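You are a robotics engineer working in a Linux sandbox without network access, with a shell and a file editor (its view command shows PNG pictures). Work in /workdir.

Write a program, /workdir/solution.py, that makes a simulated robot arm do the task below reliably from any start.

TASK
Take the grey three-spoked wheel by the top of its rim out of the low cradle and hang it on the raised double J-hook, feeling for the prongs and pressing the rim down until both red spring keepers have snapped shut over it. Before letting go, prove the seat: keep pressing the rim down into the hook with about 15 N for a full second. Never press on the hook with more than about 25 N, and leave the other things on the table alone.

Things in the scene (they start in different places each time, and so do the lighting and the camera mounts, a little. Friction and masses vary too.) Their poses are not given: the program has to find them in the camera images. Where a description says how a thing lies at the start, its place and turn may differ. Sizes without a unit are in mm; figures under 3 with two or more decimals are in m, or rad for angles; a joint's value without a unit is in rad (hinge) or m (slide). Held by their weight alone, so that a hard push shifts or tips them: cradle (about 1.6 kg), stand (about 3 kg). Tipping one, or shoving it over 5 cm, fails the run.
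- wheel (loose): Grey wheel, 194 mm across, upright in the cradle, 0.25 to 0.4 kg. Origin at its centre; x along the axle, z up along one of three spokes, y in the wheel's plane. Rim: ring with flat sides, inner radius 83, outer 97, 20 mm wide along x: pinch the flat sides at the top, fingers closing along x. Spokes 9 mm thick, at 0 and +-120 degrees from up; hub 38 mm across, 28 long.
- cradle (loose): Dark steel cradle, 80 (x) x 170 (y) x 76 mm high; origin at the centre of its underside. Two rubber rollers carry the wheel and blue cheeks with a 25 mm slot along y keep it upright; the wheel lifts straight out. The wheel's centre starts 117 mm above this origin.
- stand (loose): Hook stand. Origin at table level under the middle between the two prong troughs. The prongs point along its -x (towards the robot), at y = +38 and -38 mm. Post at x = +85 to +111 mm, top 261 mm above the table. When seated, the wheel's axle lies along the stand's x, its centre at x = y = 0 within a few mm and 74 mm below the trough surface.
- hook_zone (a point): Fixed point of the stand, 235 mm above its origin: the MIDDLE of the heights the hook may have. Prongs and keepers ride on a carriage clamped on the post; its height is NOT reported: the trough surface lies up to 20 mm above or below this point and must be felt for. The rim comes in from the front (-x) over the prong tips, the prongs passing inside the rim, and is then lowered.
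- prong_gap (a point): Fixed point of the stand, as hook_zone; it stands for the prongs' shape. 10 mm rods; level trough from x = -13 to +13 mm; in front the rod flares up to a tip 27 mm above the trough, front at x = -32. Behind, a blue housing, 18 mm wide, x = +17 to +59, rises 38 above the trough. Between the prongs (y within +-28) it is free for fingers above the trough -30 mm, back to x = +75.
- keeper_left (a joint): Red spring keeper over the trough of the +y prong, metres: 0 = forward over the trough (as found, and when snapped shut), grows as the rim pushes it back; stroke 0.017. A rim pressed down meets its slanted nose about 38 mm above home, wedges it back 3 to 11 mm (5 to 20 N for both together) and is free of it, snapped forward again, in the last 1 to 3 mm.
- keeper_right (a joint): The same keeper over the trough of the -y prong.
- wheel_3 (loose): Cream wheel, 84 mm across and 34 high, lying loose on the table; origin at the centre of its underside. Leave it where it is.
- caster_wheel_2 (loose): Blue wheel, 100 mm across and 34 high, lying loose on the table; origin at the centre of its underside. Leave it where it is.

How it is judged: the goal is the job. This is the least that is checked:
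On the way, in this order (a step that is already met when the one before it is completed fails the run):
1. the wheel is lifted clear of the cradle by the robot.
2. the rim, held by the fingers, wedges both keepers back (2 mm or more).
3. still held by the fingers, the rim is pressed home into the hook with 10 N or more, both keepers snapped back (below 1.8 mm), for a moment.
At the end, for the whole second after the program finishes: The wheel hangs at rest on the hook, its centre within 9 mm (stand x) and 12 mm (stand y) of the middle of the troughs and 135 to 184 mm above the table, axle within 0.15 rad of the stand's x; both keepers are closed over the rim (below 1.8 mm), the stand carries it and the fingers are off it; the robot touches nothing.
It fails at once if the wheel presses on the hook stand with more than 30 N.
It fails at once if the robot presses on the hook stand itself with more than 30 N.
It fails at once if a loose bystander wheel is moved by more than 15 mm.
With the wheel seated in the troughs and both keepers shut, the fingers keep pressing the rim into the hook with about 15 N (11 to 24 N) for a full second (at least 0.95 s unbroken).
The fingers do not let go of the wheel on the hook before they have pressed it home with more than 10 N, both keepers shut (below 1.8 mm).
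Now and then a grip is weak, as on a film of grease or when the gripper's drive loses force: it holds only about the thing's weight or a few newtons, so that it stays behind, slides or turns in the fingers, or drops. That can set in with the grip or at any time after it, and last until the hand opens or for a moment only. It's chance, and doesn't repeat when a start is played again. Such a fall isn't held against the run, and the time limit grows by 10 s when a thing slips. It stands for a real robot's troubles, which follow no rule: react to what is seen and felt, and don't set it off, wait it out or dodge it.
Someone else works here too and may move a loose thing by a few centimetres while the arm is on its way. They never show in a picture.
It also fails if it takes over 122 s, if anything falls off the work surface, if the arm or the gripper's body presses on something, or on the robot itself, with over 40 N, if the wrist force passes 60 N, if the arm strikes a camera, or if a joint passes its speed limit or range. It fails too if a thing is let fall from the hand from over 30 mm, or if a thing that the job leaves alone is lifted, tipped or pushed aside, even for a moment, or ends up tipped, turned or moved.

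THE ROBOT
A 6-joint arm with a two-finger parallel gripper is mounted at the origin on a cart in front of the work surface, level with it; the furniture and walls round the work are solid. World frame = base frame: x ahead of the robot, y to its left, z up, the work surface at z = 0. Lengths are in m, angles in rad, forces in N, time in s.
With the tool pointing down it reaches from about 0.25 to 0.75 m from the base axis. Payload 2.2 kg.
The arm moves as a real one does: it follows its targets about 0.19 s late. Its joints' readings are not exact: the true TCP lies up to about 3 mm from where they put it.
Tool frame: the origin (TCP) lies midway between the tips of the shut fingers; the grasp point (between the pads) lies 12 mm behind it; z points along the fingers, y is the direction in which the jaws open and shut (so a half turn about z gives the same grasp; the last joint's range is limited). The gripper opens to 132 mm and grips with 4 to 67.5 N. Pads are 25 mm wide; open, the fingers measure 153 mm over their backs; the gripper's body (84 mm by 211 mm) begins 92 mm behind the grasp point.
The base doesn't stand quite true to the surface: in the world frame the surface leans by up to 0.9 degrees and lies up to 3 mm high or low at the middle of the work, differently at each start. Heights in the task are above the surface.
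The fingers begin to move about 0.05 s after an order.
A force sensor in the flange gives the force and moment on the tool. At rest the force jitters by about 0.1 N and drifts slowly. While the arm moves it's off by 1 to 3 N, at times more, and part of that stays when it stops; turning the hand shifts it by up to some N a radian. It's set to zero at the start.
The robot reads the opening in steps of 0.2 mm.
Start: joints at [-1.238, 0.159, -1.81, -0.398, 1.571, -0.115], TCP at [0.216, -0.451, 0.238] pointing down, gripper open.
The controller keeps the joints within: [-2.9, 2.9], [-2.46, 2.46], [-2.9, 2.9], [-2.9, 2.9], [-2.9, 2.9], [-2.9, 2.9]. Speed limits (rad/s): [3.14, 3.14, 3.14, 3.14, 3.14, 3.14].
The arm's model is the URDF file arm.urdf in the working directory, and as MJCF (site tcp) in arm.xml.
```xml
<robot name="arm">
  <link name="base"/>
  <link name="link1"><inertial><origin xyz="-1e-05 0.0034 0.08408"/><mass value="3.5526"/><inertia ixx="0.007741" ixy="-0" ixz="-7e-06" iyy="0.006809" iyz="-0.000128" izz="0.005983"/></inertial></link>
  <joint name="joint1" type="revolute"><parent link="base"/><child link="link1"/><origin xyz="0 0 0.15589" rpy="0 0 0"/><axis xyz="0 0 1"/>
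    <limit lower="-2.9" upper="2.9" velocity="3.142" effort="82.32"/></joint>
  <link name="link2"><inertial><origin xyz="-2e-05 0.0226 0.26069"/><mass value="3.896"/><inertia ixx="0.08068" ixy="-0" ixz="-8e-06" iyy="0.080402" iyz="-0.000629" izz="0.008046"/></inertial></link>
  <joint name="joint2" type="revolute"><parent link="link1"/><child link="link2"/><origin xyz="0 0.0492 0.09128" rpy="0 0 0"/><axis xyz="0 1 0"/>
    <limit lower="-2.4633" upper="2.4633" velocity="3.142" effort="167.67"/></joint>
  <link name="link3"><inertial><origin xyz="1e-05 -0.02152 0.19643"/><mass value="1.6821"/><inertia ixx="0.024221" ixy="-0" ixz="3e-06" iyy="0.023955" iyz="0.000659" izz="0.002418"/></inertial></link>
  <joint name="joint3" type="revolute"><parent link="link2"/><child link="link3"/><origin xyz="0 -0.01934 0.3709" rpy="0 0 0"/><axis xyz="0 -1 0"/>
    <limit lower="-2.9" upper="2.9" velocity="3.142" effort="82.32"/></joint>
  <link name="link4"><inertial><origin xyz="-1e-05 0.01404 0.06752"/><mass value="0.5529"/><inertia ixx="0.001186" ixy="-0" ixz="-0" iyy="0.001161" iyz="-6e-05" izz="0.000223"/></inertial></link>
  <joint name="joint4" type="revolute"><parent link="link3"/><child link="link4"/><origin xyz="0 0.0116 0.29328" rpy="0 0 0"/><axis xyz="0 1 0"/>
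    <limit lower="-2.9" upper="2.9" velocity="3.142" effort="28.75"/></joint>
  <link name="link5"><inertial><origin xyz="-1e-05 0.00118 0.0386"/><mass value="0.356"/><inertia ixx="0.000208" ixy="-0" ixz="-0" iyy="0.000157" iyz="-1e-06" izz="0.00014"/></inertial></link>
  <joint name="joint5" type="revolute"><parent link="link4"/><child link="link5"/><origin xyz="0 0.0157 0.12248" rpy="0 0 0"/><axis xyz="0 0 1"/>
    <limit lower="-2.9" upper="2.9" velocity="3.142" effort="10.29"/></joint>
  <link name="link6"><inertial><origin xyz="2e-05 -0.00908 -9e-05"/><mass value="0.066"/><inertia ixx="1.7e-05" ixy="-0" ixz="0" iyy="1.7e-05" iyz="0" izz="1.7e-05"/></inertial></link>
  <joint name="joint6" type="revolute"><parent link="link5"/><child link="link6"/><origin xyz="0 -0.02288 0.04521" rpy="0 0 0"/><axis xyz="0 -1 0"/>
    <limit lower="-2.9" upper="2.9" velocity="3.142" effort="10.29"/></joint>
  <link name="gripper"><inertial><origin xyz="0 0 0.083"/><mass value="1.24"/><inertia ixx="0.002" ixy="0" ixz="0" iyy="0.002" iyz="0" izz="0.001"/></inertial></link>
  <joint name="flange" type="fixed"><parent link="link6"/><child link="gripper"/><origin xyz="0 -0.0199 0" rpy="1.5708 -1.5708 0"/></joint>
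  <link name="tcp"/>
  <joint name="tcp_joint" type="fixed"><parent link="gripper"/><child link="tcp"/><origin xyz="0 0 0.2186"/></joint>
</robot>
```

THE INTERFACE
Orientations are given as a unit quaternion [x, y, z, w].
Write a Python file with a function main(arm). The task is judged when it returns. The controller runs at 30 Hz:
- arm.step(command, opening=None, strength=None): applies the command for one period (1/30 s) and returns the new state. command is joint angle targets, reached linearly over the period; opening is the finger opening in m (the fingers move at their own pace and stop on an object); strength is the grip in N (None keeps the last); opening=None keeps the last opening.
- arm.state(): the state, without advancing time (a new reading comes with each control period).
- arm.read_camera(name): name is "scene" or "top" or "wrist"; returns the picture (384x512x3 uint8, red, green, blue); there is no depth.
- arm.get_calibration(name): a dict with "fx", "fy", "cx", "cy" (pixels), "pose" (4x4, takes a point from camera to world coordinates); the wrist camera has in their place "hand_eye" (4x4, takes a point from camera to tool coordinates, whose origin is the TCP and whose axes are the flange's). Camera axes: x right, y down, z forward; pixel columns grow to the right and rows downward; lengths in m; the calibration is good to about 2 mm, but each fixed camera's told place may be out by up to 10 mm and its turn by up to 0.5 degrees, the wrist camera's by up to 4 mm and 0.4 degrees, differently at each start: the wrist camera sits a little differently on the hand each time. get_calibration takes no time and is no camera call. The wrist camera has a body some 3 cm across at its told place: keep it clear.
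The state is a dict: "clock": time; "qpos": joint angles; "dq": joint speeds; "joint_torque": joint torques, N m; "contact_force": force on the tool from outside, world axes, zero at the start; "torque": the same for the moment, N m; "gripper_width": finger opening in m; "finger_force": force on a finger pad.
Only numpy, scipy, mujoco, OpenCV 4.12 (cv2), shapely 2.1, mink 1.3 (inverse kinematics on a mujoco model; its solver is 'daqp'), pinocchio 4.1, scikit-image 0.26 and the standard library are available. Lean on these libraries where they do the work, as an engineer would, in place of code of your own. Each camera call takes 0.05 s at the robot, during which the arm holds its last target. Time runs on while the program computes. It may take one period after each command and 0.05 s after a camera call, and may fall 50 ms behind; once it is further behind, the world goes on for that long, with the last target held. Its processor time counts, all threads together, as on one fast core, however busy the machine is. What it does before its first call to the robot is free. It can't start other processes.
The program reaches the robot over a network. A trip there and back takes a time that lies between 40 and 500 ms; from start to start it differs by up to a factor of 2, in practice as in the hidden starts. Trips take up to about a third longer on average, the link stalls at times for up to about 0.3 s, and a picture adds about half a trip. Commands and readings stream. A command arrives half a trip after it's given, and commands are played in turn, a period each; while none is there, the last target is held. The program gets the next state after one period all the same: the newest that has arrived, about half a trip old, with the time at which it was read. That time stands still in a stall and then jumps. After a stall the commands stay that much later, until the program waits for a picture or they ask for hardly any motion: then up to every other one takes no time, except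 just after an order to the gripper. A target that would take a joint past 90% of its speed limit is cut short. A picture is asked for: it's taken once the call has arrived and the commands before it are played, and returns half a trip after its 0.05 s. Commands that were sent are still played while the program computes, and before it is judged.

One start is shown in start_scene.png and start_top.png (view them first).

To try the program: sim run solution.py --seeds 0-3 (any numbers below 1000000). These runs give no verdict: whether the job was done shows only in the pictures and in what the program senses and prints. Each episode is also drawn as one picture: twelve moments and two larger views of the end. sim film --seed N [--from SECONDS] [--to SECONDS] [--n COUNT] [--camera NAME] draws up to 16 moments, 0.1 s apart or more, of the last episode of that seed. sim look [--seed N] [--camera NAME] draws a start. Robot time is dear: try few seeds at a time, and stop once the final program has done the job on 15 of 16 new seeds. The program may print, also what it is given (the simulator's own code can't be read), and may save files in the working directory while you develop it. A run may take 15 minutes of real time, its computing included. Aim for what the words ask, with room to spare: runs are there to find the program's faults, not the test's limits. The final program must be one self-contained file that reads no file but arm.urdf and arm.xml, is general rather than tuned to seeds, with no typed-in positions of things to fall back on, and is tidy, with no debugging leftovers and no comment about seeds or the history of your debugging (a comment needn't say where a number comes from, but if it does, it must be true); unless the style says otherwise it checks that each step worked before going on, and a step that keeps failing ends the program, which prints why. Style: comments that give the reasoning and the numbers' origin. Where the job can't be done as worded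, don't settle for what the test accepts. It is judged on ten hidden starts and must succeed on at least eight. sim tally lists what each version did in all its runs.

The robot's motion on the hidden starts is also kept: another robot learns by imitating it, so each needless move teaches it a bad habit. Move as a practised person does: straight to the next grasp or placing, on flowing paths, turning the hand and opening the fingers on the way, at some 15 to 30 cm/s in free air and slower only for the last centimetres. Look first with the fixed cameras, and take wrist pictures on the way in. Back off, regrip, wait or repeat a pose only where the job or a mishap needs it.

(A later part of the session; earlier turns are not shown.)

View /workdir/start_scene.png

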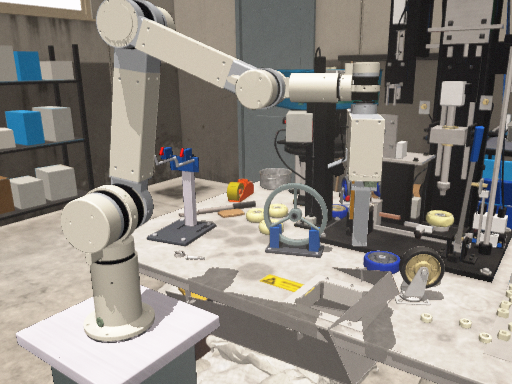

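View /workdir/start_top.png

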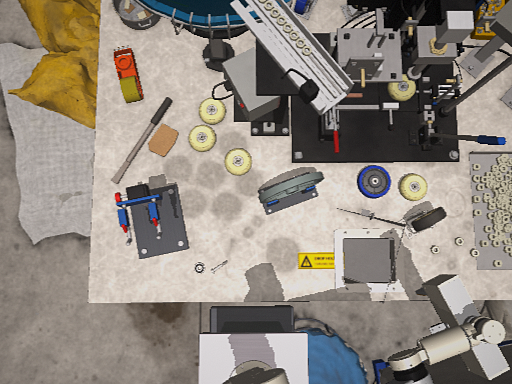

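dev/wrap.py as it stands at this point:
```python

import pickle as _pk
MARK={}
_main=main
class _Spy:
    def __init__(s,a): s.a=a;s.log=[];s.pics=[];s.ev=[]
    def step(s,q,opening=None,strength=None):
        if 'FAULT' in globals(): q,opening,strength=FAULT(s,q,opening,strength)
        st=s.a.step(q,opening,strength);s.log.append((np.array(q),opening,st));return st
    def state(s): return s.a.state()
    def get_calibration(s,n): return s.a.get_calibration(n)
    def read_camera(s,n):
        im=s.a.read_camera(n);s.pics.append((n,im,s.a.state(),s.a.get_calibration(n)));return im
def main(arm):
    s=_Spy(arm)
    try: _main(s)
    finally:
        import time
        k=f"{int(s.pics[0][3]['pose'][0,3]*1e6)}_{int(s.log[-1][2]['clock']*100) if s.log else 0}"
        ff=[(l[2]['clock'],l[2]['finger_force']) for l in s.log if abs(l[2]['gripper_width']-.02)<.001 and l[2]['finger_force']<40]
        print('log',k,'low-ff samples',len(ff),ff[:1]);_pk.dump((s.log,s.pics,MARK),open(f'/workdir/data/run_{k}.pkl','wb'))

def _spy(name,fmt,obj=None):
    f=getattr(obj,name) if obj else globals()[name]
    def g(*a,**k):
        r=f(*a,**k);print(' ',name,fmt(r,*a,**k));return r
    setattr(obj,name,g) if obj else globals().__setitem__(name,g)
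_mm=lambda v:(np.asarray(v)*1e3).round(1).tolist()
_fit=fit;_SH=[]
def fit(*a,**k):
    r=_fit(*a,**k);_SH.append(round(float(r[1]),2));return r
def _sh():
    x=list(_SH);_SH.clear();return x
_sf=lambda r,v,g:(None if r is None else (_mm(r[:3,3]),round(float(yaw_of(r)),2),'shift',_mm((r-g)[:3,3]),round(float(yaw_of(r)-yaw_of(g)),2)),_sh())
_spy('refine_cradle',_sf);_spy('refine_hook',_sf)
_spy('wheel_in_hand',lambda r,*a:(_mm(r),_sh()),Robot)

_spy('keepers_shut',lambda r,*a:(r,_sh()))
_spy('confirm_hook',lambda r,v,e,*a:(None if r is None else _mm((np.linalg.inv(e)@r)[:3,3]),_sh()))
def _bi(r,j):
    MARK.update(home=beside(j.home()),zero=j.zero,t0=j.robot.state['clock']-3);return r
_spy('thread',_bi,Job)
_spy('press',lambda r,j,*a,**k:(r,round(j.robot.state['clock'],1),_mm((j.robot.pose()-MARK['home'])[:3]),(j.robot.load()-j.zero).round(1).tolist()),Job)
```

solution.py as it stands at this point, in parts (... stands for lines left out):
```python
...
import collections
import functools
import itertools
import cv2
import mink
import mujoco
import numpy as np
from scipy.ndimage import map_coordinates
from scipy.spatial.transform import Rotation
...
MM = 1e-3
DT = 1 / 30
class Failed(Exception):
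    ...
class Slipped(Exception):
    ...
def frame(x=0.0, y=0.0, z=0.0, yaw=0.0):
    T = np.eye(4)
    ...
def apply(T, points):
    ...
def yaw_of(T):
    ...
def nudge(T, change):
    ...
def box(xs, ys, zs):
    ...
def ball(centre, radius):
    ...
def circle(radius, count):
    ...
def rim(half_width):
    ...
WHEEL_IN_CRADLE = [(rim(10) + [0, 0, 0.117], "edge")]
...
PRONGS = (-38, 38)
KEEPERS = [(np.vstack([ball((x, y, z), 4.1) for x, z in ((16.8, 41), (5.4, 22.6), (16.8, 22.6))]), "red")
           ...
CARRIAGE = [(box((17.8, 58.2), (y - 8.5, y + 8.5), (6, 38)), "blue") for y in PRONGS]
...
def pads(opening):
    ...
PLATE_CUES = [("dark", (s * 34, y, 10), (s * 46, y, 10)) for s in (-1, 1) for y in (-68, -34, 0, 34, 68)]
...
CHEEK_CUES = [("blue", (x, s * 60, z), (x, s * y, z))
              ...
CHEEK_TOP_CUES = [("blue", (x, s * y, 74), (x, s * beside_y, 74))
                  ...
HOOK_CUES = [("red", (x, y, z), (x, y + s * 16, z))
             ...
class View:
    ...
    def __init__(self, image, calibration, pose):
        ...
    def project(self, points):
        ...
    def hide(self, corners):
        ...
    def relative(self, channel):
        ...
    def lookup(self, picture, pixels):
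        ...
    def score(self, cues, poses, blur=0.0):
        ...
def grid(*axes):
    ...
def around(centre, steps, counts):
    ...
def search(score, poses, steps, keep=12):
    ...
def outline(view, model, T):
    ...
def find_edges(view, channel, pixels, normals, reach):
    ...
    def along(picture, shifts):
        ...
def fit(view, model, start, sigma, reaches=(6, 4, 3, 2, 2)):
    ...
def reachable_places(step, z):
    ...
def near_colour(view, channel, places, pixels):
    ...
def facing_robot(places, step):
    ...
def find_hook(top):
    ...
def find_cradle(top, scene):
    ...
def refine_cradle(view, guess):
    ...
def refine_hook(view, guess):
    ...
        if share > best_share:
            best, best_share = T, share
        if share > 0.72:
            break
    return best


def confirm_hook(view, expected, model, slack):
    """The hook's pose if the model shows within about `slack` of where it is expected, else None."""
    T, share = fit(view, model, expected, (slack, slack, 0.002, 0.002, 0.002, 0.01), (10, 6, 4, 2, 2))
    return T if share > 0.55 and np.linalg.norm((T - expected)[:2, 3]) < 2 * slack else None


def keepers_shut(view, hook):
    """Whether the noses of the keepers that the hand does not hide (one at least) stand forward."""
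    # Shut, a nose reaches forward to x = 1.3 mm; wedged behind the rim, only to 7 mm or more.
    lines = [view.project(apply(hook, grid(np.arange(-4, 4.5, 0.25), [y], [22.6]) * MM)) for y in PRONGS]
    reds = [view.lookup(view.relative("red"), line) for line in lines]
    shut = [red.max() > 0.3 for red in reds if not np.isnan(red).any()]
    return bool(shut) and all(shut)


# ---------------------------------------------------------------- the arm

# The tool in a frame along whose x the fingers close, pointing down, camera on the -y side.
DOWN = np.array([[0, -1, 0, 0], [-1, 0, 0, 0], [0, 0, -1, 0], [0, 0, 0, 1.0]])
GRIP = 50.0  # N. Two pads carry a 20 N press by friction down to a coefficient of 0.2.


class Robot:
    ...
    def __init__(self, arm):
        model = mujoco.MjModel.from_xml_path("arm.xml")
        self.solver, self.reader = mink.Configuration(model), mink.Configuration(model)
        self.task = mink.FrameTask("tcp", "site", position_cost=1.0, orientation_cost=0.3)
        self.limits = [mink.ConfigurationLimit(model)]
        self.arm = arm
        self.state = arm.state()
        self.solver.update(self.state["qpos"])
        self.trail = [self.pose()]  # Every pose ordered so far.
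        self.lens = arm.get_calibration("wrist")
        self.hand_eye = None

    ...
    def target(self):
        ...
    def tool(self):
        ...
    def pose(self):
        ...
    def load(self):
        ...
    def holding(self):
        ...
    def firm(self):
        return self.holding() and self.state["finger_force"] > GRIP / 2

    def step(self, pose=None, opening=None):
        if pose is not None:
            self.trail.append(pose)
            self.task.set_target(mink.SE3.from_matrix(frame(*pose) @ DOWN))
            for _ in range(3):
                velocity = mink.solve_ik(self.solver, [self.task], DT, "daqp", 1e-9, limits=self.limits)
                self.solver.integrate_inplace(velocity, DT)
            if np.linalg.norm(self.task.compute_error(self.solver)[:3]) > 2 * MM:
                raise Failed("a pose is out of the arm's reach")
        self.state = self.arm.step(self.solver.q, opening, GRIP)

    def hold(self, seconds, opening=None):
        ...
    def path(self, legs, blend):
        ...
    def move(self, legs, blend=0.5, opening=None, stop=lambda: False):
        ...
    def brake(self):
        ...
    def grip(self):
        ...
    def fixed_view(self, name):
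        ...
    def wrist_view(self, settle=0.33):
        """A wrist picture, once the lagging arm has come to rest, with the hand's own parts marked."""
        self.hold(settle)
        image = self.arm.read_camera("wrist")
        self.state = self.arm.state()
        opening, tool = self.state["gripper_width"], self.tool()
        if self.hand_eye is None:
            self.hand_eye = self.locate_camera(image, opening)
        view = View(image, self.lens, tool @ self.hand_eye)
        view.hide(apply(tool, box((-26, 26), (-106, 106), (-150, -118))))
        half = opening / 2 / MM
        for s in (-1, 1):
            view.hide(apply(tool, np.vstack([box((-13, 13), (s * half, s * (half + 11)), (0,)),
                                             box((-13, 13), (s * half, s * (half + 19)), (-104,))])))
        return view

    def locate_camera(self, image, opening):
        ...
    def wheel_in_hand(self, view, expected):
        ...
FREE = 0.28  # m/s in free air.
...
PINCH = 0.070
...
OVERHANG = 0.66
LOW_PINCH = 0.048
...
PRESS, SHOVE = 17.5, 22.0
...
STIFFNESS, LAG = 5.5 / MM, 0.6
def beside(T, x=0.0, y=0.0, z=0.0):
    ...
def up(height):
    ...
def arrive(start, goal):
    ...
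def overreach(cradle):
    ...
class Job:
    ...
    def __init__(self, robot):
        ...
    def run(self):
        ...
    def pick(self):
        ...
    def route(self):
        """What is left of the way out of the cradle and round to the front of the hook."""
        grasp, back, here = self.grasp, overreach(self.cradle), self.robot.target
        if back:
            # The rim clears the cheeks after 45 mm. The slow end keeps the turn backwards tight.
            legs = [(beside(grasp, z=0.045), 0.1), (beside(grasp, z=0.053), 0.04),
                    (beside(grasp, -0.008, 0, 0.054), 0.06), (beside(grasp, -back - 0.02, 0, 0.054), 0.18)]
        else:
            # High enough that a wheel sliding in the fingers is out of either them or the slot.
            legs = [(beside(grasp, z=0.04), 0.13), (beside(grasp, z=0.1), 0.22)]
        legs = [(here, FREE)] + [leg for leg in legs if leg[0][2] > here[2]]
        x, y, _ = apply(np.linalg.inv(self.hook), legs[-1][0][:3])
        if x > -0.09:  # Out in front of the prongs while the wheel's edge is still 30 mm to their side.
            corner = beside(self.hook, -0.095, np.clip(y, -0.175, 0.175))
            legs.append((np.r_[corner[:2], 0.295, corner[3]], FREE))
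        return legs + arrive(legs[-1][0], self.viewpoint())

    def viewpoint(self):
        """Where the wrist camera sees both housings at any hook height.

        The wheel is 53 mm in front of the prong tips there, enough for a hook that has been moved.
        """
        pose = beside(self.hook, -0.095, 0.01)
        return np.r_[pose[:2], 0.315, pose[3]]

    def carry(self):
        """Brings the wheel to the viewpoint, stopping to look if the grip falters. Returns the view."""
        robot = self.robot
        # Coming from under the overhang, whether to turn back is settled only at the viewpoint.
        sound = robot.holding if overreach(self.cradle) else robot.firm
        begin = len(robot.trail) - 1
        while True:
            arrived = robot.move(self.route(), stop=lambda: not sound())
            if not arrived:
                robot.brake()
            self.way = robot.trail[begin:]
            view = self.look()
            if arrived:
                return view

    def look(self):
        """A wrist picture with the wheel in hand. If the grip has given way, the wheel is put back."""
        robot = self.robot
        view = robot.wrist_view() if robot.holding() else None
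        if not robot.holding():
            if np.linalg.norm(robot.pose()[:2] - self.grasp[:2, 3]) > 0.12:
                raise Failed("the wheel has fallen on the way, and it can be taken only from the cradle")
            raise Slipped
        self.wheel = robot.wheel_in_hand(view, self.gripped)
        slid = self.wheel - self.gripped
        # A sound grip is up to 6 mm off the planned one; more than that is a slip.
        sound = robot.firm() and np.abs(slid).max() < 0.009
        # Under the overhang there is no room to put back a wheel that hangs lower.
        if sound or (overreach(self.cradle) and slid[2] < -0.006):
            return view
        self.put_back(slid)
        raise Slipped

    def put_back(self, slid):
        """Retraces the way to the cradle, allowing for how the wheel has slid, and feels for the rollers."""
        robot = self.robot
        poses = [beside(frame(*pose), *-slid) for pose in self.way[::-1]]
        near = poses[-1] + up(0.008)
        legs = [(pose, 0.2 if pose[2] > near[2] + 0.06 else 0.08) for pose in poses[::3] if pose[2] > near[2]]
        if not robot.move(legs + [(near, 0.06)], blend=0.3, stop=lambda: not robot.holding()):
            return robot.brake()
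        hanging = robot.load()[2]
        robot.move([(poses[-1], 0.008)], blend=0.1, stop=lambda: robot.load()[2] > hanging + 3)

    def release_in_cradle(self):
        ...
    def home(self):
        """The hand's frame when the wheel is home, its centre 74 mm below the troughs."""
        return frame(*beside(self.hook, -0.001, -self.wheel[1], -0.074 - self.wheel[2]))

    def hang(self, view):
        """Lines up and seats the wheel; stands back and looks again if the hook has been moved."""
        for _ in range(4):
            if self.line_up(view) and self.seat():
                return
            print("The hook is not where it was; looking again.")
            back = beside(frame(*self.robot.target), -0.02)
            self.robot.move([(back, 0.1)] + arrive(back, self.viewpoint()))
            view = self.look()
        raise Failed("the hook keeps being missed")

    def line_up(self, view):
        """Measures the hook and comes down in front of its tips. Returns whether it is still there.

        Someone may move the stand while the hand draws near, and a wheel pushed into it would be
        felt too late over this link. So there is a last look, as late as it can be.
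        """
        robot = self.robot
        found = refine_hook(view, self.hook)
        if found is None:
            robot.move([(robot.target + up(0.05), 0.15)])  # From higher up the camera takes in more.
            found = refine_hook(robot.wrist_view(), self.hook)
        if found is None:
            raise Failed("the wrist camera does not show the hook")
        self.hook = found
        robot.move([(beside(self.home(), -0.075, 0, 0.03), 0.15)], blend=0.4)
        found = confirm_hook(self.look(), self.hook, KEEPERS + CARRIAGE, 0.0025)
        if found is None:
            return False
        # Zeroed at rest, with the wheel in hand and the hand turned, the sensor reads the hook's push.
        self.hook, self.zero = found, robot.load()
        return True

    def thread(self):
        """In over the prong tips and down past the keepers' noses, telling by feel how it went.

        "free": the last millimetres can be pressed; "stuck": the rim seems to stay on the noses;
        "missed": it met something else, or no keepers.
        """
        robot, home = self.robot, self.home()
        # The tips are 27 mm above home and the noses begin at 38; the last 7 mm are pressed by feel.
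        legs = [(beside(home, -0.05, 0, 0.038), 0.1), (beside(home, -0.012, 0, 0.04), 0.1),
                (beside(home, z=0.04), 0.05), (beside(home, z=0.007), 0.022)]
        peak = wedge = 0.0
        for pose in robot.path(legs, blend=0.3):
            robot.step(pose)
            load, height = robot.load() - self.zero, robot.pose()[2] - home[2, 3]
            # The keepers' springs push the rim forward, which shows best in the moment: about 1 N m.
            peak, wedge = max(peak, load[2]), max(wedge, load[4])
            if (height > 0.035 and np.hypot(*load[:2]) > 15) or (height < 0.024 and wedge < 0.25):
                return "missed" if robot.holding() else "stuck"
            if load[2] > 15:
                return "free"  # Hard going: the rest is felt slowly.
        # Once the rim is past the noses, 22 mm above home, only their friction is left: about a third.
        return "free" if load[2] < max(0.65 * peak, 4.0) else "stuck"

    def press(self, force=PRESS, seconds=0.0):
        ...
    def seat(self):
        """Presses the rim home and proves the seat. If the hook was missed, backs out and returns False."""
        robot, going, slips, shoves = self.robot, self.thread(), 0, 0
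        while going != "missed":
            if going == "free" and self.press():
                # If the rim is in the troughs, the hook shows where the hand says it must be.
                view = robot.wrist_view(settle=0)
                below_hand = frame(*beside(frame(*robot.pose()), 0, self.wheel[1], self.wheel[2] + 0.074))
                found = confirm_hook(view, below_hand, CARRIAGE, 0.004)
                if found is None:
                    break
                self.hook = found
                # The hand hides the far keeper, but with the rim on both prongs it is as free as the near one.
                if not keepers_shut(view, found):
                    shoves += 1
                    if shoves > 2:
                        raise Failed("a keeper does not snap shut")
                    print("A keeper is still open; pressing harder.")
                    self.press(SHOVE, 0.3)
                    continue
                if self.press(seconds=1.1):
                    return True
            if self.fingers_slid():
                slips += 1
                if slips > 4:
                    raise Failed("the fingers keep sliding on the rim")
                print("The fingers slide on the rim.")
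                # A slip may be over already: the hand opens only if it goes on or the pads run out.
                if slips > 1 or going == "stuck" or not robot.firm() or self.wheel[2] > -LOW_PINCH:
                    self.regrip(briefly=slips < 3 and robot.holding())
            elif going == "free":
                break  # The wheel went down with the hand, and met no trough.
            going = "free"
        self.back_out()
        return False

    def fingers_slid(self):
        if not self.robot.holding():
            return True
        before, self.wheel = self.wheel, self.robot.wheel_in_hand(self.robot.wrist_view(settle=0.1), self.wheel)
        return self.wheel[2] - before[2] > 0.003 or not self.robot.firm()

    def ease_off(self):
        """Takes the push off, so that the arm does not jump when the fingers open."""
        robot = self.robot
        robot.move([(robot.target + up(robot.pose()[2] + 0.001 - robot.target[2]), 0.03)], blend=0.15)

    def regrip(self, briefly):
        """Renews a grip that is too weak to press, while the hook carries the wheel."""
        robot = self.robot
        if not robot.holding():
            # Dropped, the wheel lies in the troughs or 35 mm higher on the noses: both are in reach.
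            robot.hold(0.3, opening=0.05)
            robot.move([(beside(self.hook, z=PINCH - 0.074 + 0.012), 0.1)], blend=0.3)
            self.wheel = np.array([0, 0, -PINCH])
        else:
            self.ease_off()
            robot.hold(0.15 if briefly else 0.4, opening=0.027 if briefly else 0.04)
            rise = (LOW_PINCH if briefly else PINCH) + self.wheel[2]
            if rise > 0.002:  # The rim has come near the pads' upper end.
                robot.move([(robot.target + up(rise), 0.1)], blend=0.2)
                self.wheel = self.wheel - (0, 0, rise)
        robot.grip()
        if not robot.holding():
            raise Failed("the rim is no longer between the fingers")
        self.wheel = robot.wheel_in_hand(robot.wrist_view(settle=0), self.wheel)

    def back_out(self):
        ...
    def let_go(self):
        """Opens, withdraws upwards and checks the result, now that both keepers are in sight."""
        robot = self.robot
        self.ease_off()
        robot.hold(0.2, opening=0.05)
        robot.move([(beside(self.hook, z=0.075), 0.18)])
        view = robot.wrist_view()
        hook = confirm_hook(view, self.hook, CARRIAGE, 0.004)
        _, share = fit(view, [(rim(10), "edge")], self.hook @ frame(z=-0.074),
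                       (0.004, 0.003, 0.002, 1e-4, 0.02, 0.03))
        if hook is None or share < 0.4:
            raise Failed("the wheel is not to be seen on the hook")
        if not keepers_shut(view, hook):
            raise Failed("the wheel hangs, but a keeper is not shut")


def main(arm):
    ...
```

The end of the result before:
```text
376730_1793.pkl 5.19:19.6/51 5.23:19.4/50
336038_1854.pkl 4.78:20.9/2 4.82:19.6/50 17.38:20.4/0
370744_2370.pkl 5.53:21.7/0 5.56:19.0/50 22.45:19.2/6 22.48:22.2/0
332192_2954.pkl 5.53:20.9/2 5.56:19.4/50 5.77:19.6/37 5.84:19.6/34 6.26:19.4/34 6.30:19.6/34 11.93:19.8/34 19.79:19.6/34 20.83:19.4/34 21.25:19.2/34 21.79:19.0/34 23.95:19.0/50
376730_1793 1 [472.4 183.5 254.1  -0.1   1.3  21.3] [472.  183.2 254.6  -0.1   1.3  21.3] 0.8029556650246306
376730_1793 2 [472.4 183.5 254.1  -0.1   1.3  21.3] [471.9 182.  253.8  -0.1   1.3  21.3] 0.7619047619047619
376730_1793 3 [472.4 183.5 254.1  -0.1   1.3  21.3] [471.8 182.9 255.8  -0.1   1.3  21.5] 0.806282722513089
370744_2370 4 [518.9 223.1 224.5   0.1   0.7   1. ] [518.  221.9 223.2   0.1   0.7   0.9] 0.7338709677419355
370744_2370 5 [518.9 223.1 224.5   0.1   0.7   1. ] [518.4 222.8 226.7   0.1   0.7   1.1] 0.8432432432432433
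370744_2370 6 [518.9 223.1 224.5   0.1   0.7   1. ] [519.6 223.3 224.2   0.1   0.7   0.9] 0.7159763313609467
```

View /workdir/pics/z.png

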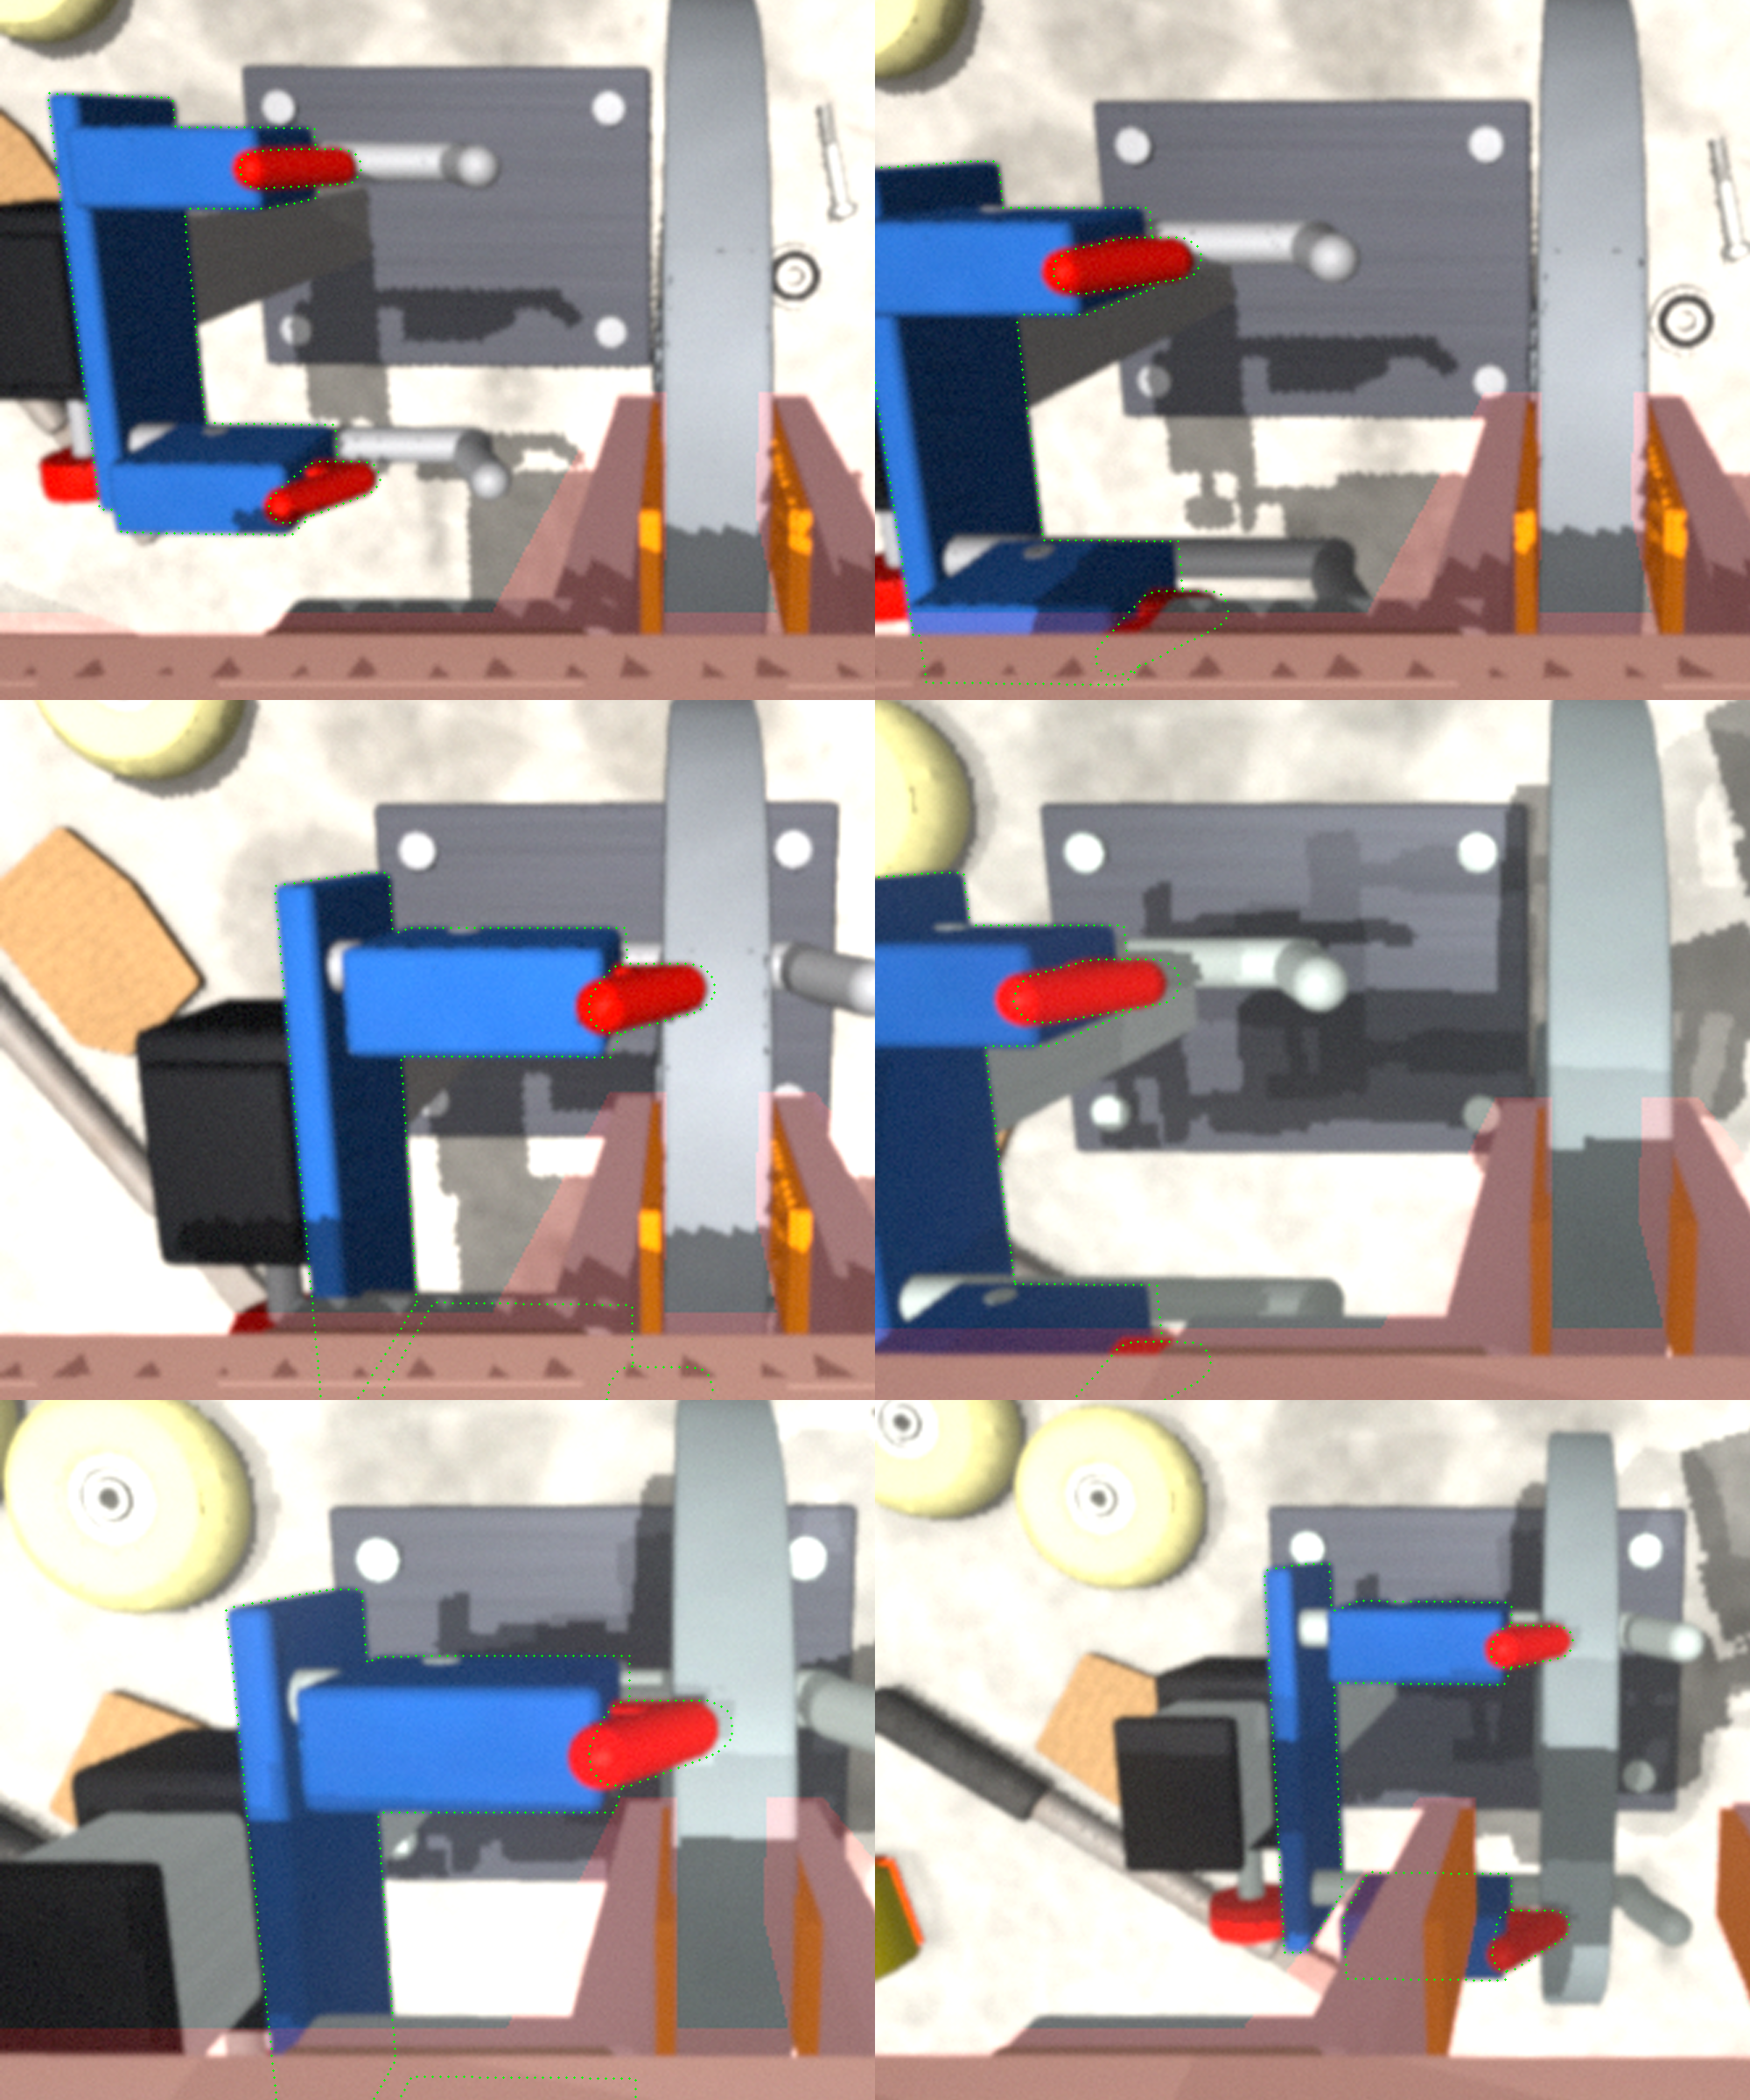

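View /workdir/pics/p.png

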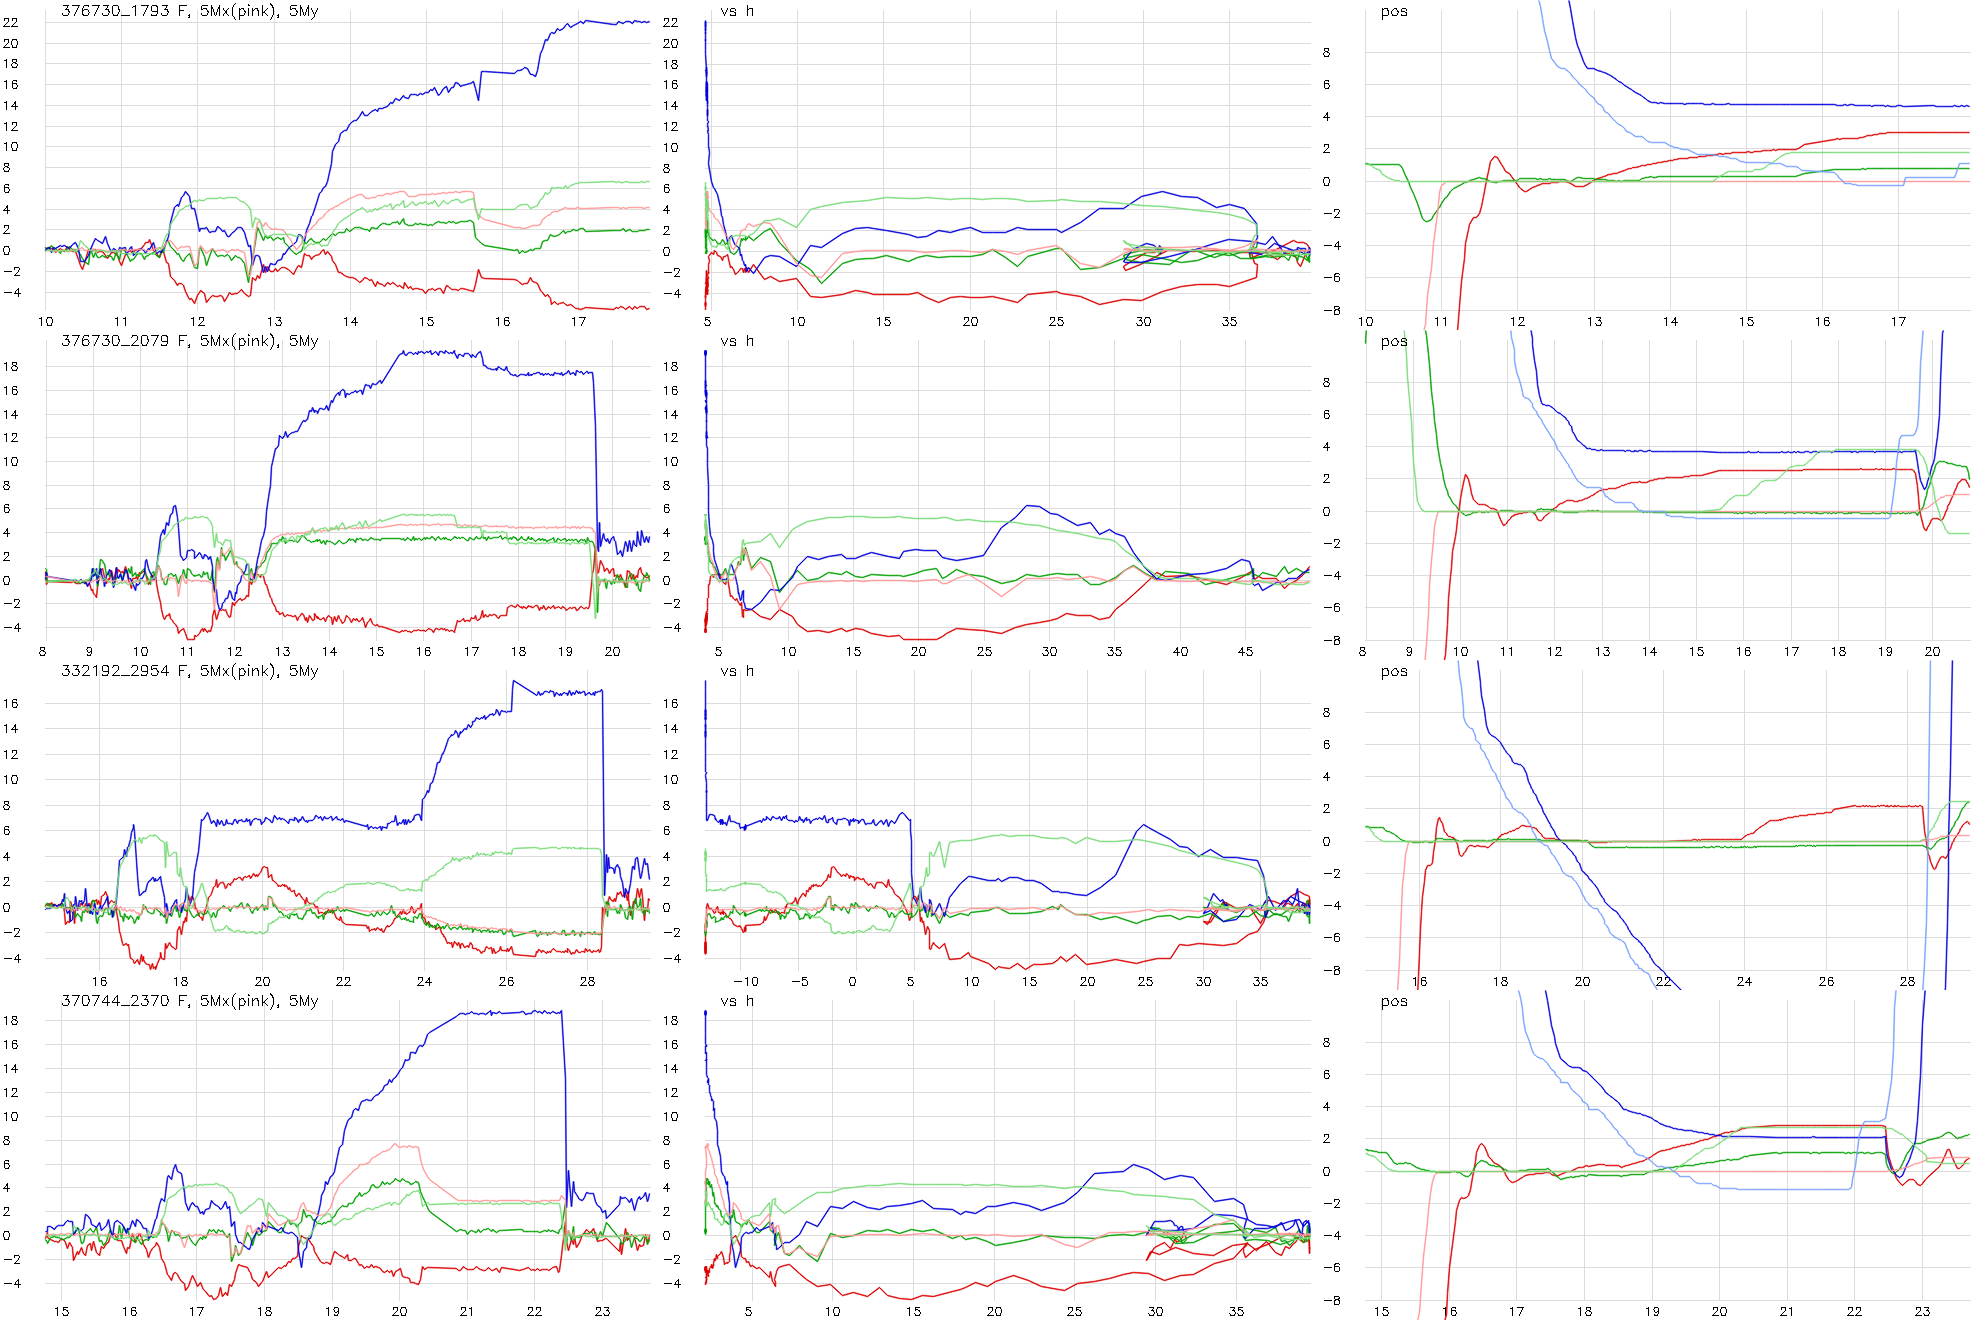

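```bash
cd /workdir; python3 - <<'E'
s=open('solution.py').read()
def rep(a,b):
    global s
    assert s.count(a)==1,a
    s=s.replace(a,b)
a=s.index('def confirm_hook');b=s.index('# ---------------------------------------------------------------- the arm')
s=s[:a]+'''def confirm_hook(view, expected, model, slack):
    """The hook's pose if the model shows within about `slack` of where it is expected, else None."""
    T, share = fit(view, model, expected, (slack, slack, slack, 0.002, 0.002, 0.01), (10, 6, 4, 2, 2))
    return T if share > 0.45 and np.linalg.norm((T - expected)[:2, 3]) < 2 * slack else None


def keeper_shut(view, hook, prong):
    """Whether the nose stands forward: shut it reaches to x = 1 to 3 mm, behind the rim to 7 at most."""
    line = view.project(apply(hook, grid(np.arange(-4, 5.5, 0.25), [prong], [22.6]) * MM))
    return (view.lookup(view.relative("red"), line) > 0.3).any()


'''+s[b:]
rep('''        view.hide(apply(tool, box((-26, 26), (-106, 106), (-150, -118))))
''','''        view.hide(apply(tool, box((-26, 26), (-106, 106), (-150, -118))))  # The body.
        view.hide(apply(tool, box((-26, 26), (-45, 45), (-150, -110))))  # The fingers' slides.
''')
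rep('''        self.lens = arm''','''        self.pad_forces = collections.deque([0.0], maxlen=3)
        self.lens = arm''')
rep('''        return self.holding() and self.state["finger_force"] > GRIP / 2
''','''        """Whether the rim is held with the force ordered; single low readings don't count."""
        return self.holding() and max(self.pad_forces) > 0.8 * GRIP
''')
rep('''        self.state = self.arm.step(self.solver.q, opening, GRIP)
''','''        self.state = self.arm.step(self.solver.q, opening, GRIP)
        self.pad_forces.append(self.state["finger_force"])
''')
rep('''        # Coming from under the overhang, whether to turn back is settled only at the viewpoint.
        sound = robot.holding if overreach(self.cradle) else robot.firm
        begin = len(robot.trail) - 1
        while True:
            arrived = robot.move(self.route(), stop=lambda: not sound())
''','''        begin = len(robot.trail) - 1
        while True:
            # Once out from under the overhang, whether to turn back is settled only at the viewpoint.
            arrived = robot.move(self.route(), stop=lambda: not (
                robot.holding() if self.left_overhang() else robot.firm()))
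''')
rep('''    def carry(self):''','''    def over_cradle(self):
        return np.linalg.norm(self.robot.target[:2] - self.grasp[:2, 3]) < 0.002

    def left_overhang(self):
        return overreach(self.cradle) > 0 and not self.over_cradle()

    def carry(self):''')
rep("if sound or (overreach(self.cradle) and slid[2] < -0.006):","if sound or (self.left_overhang() and slid[2] < -0.006):")
rep('''        poses = [beside(frame(*pose), *-slid) for pose in self.way[::-1]]
''','''        way = self.way[:1] if self.over_cradle() else self.way
        poses = [beside(frame(*pose), *-slid) for pose in way[::-1]]
''')
rep('''legs = [(beside(grasp, z=0.045), 0.1), (beside(grasp, z=0.053), 0.04),
                    (beside(grasp, -0.008, 0, 0.054), 0.06), (beside(grasp, -back - 0.02, 0, 0.054), 0.18)]''','''legs = [(beside(grasp, z=0.047), 0.1), (beside(grasp, z=0.055), 0.04),
                    (beside(grasp, -0.008, 0, 0.056), 0.06), (beside(grasp, -back - 0.02, 0, 0.056), 0.18)]''')
rep('''        legs = [(here, FREE)] + [leg for leg in legs if leg[0][2] > here[2]]
''','''        if not (back and self.over_cradle() and here[2] > legs[0][0][2]):
            legs = [(here, FREE)] + [leg for leg in legs if leg[0][2] > here[2]]
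''') if False else None
rep('''        legs = [(here, FREE)] + [leg for leg in legs if leg[0][2] > here[2]]
''','''        legs = [(here, FREE)] + [leg for leg in legs if leg[0][2] > here[2] - 0.004]
''')
rep("beside(self.hook, -0.001, -self.wheel[1]","beside(self.hook, 0, -self.wheel[1]")
rep('''        found = confirm_hook(self.look(), self.hook, KEEPERS + CARRIAGE, 0.0025)
        if found is None:
            return False
        # Zeroed at rest, with the wheel in hand and the hand turned, the sensor reads the hook's push.
        self.hook, self.zero = found, robot.load()
        return True
''','''        view = self.look()
        # Zeroed at rest, with the wheel in hand and the hand turned, the sensor reads the hook's push.
        self.zero = robot.load()
        # From so low the hand hides half of the hook: good for a check, not for a better pose.
        return confirm_hook(view, self.hook, KEEPERS + CARRIAGE, 0.0025) is not None
''')
rep('''(beside(home, -0.05, 0, 0.038), 0.1), (beside(home, -0.012, 0, 0.04), 0.1),
                (beside(home, z=0.04), 0.05)''','''(beside(home, -0.055, 0, 0.041), 0.1), (beside(home, -0.012, 0, 0.042), 0.1),
                (beside(home, z=0.042), 0.04)''')
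rep("if not keepers_shut(view, found):","if not keeper_shut(view, found, PRONGS[0]):")
rep("if not keepers_shut(view, hook):","if not all(keeper_shut(view, hook, prong) for prong in PRONGS):")
a=s.index('            if self.fingers_slid():');b=s.index('    def ease_off')
s=s[:a]+'''            before = self.wheel
            if robot.holding():
                self.wheel = robot.wheel_in_hand(robot.wrist_view(settle=0.1), before)
            slide = self.wheel[2] - before[2]
            if slide > 0.003 or not robot.firm():
                slips += 1
                if slips > 4:
                    raise Failed("the fingers keep sliding on the rim")
                print("The fingers slide on the rim.")
                # The fingers are to stay on until the rim is home. So they press on after a short
                # slide, and grip anew only if it goes on or the rim nears the pads' upper end.
                if slips > 1 or slide > 0.015 or self.wheel[2] > -0.036 or not robot.holding():
                    self.regrip(briefly=slips < 3)
            elif going == "free":
                break  # The wheel went down with the hand, and met no trough.
            going = "free"
        self.back_out()
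        return False

'''+s[b:]
rep("if rise > 0.002:  # The rim has come near the pads' upper end.","if rise > 0.002:  # Back to where the pads have room above the rim.")
open('solution.py','w').write(s)
w=open('dev/wrap.py').read().replace("_spy('keepers_shut',lambda r,*a:(r,_sh()))","_spy('keeper_shut',lambda r,*a:(bool(r),_sh()))")
open('dev/wrap.py','w').write(w)
E
cat > dev/fault.py <<'E'

# injected faults, development only
_F={'on':False,'done':False,'n':0,'phase':None}
def _mark(name):
    f=getattr(Job,name)
    def g(*a,**k):
        _F['phase']=name;_F['n']=0;return f(*a,**k)
    setattr(Job,name,g)
for _n in('carry','thread','pick'): _mark(_n)
def FAULT(s,q,opening,strength):
    _F['n']+=1
    if not _F['done'] and _F['phase']==PHASE and _F['n']==AFTER: _F['on']=True;_F['k']=0;print('  FAULT on',s.a.state()['clock'])
    if _F['on'] and opening is not None and opening>.022: _F['on']=False;_F['done']=True;print('  FAULT off',s.a.state()['clock'])
    if _F['on']:
        _F['k']+=1
        if KIND=='weak': return q,opening,4.0
        return q,(.023 if _F['k']<14 else 0.0),strength
    return q,opening,strength
E
t(){ (cat solution.py dev/wrap.py; echo "PHASE,AFTER,KIND='$1',$2,'$3'"; cat dev/fault.py) > dev/f.py; echo "=== $*"; sim run dev/f.py --seeds $4 | grep -v drawn; }
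t thread 20 weak 21; t carry 35 weak 12; t carry 1 drop 17; t carry 3 weak 5; t thread 42 drop 18
```

```text
=== thread 20 weak 21
seed 21: ran (37.11 s, 0.36 s of it while the program computed)
  peaks (forces smoothed over 0.04 s; joint_speed as a share of its limit): {'wrist_N': 26.54, 'joint_speed': 0.35}
  printed:
      refine_cradle (([503.2, -101.8, -3.6], -0.35, 'shift', [-8.8, -8.5, -3.6], 0.01), [1.0, 0.92])
      wheel_in_hand ([0.0, -0.7, -66.5], [0.98, 0.94])
      refine_hook (([472.4, 183.4, 254.0], 0.37, 'shift', [-11.6, -14.6, 19.0], -0.01), [0.75])
      wheel_in_hand ([0.0, -0.7, -66.2], [0.98, 0.89])
      confirm_hook ([-0.4, -0.9, -0.8], [0.77])
      FAULT on 10.4583
      thread free
      press (False, 20.9, [1.5, 0.5, -8.0], [-1.5, -1.6, 11.9, 0.0, 0.5, -0.0])
      wheel_in_hand ([-0.0, 0.2, -54.2], [0.8, 0.67])
    The fingers slide on the rim.
      press (False, 28.0, [1.6, 0.5, -20.0], [-2.0, -1.1, 11.7, -0.0, 0.4, -0.0])
      wheel_in_hand ([0.0, 0.2, -41.4], [0.8, 0.64])
    The fingers slide on the rim.
      FAULT off 28.65
      wheel_in_hand ([0.0, -0.1, -42.9], [0.76, 0.7])
      press (True, 33.3, [3.0, 0.8, -18.9], [-3.8, 1.3, 17.1, 0.5, 0.9, 0.0])
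      confirm_hook (None, [0.4])
    Stopped: the rim is caught on the hook, but not seated.
    log 376730_3556 low-ff samples 524 [(10.7083, 4.0014443546533585)]
1 run
=== carry 35 weak 12
seed 12: ran (30.52 s, 0.63 s of it while the program computed)
  peaks (forces smoothed over 0.04 s; joint_speed as a share of its limit): {'wrist_N': 16.05, 'joint_speed': 0.32}
  printed:
      refine_cradle (([495.3, -108.4, -4.8], -0.13, 'shift', [2.0, -7.0, -4.8], 0.01), [1.0, 0.92])
      FAULT on 6.4583
      wheel_in_hand ([0.0, -1.7, -69.6], [0.95, 0.95])
    The grip gave way; taking the wheel anew.
      FAULT off 10.875
      refine_cradle (([494.0, -108.9, -2.8], -0.13, 'shift', [-1.3, -0.6, 2.0], 0.0), [0.89])
      wheel_in_hand ([0.0, -1.2, -71.6], [0.95, 0.92])
      refine_hook (([464.5, 196.6, 220.2], -0.09, 'shift', [2.5, -3.4, -14.8], -0.02), [0.92])
      wheel_in_hand ([0.0, -1.2, -71.3], [0.95, 0.95])
      confirm_hook ([0.1, -1.1, 0.1], [0.98])
      thread free
      press (True, 25.5, [2.9, 0.4, 0.6], [-3.5, -1.9, 17.2, -0.3, 1.0, -0.0])
      confirm_hook ([-2.5, -0.1, 1.5], [0.86])
      keeper_shut (True, [])
      press (True, 27.0, [3.1, 0.4, 0.6], [-4.2, -1.9, 17.9, -0.4, 1.0, -0.0])
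      confirm_hook ([0.8, 0.7, -1.4], [0.79])
      keeper_shut (True, [0.73])
      keeper_shut (True, [])
    Done: the wheel hangs on the hook with both keepers shut.
    log 322083_2877 low-ff samples 122 [(6.725, 4.013818949460983)]
1 run
=== carry 1 drop 17
seed 17: ran (25.97 s, 0.59 s of it while the program computed)
  peaks (forces smoothed over 0.04 s; joint_speed as a share of its limit): {'wrist_N': 14.2, 'joint_speed': 0.36}
  printed:
      refine_cradle (([418.8, -174.0, -6.5], -0.18, 'shift', [13.4, -8.7, -6.5], -0.04), [0.94, 0.8])
      FAULT on 5.1333
    The grip gave way; taking the wheel anew.
      FAULT off 5.675
      refine_cradle (([418.6, -174.4, -5.4], -0.18, 'shift', [-0.2, -0.4, 1.1], 0.0), [0.83])
      wheel_in_hand ([0.0, -0.2, -70.7], [0.98, 0.68])
      refine_hook (([496.9, 167.8, 244.7], -0.02, 'shift', [8.9, -10.2, 9.7], 0.0), [0.92])
      wheel_in_hand ([0.0, -0.3, -70.7], [0.98, 0.66])
      confirm_hook ([0.7, -0.5, -1.1], [0.97])
      thread free
      press (True, 20.9, [2.1, 0.5, 0.4], [-4.9, 2.9, 16.9, 0.9, 1.1, 0.1])
      confirm_hook ([-1.8, -0.3, -2.1], [0.79])
      keeper_shut (True, [])
      press (True, 22.4, [2.1, 0.5, 0.4], [-4.7, 3.1, 16.8, 0.9, 1.1, 0.1])
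      confirm_hook ([0.2, 0.6, -0.6], [0.65])
      keeper_shut (True, [0.74])
      keeper_shut (True, [])
    Done: the wheel hangs on the hook with both keepers shut.
    log 347784_2410 low-ff samples 2 [(5.9083, 15.236155092788037)]
1 run
=== carry 3 weak 5
seed 5: ran (32.34 s, 0.88 s of it while the program computed)
  peaks (forces smoothed over 0.04 s; joint_speed as a share of its limit): {'wrist_N': 16.53, 'joint_speed': 0.28}
  printed:
      refine_cradle (([621.6, -190.6, -6.7], -0.16, 'shift', [8.3, -3.9, -6.7], -0.1), [1.0, 0.55, 0.82])
      FAULT on 6.2667
      wheel_in_hand ([0.0, -0.9, -49.2], [0.77, 0.62])
    The grip gave way; taking the wheel anew.
      FAULT off 8.8833
      refine_cradle (([621.8, -191.0, -5.7], -0.15, 'shift', [0.1, -0.5, 1.0], 0.0), [0.79, 0.6, 0.25, 0.58, 0.25])
      wheel_in_hand ([0.0, -0.2, -51.5], [0.68, 0.75])
      refine_hook (([504.6, 295.9, 232.3], 0.03, 'shift', [2.6, -0.1, -2.7], -0.0), [0.91])
      wheel_in_hand ([0.0, -0.2, -51.5], [0.68, 0.73])
      confirm_hook ([0.3, -0.9, -0.7], [0.93])
      thread free
      press (True, 27.3, [2.4, 1.0, 0.6], [-5.0, -0.1, 18.5, 0.1, 1.1, 0.0])
      confirm_hook ([-3.1, -1.1, -1.2], [0.74])
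      keeper_shut (True, [])
      press (True, 28.8, [2.5, 1.1, 0.6], [-5.5, -0.7, 18.5, 0.0, 1.1, 0.0])
      confirm_hook ([0.1, 0.4, 0.4], [0.57])
      keeper_shut (True, [0.91])
      keeper_shut (True, [])
    Done: the wheel hangs on the hook with both keepers shut.
    log 334666_3058 low-ff samples 67 [(6.5083, 4.000036865472794)]
1 run
=== thread 42 drop 18
seed 18: ran (26.26 s, 0.56 s of it while the program computed)
  peaks (forces smoothed over 0.04 s; joint_speed as a share of its limit): {'wrist_N': 13.57, 'joint_speed': 0.38}
  printed:
      refine_cradle (([415.0, -112.9, -5.0], -0.37, 'shift', [-3.6, -8.9, -5.0], -0.06), [0.98, 0.81])
      wheel_in_hand ([0.0, -1.6, -69.0], [0.89, 0.58])
      refine_hook (([486.0, 240.4, 252.0], 0.32, 'shift', [-2.0, -13.6, 17.0], -0.0), [0.92])
      wheel_in_hand ([0.0, -1.7, -70.3], [0.93, 0.6])
      confirm_hook ([0.2, -0.8, -0.9], [0.94])
      FAULT on 11.1
      thread free
      press (True, 21.3, [2.1, 0.6, -5.8], [-3.6, -0.7, 16.6, -0.1, 0.9, -0.0])
      confirm_hook ([-2.6, 0.1, 5.7], [0.9])
      keeper_shut (True, [])
      press (True, 22.7, [2.1, 0.6, -5.7], [-3.6, -0.8, 16.6, -0.1, 0.9, -0.0])
      FAULT off 23.05
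      confirm_hook ([0.3, 0.4, 0.1], [0.91])
      keeper_shut (True, [0.73])
      keeper_shut (True, [])
    Done: the wheel hangs on the hook with both keepers shut.
    log 311429_2451 low-ff samples 3 [(11.375, 1.0540827736258507)]
1 run
```

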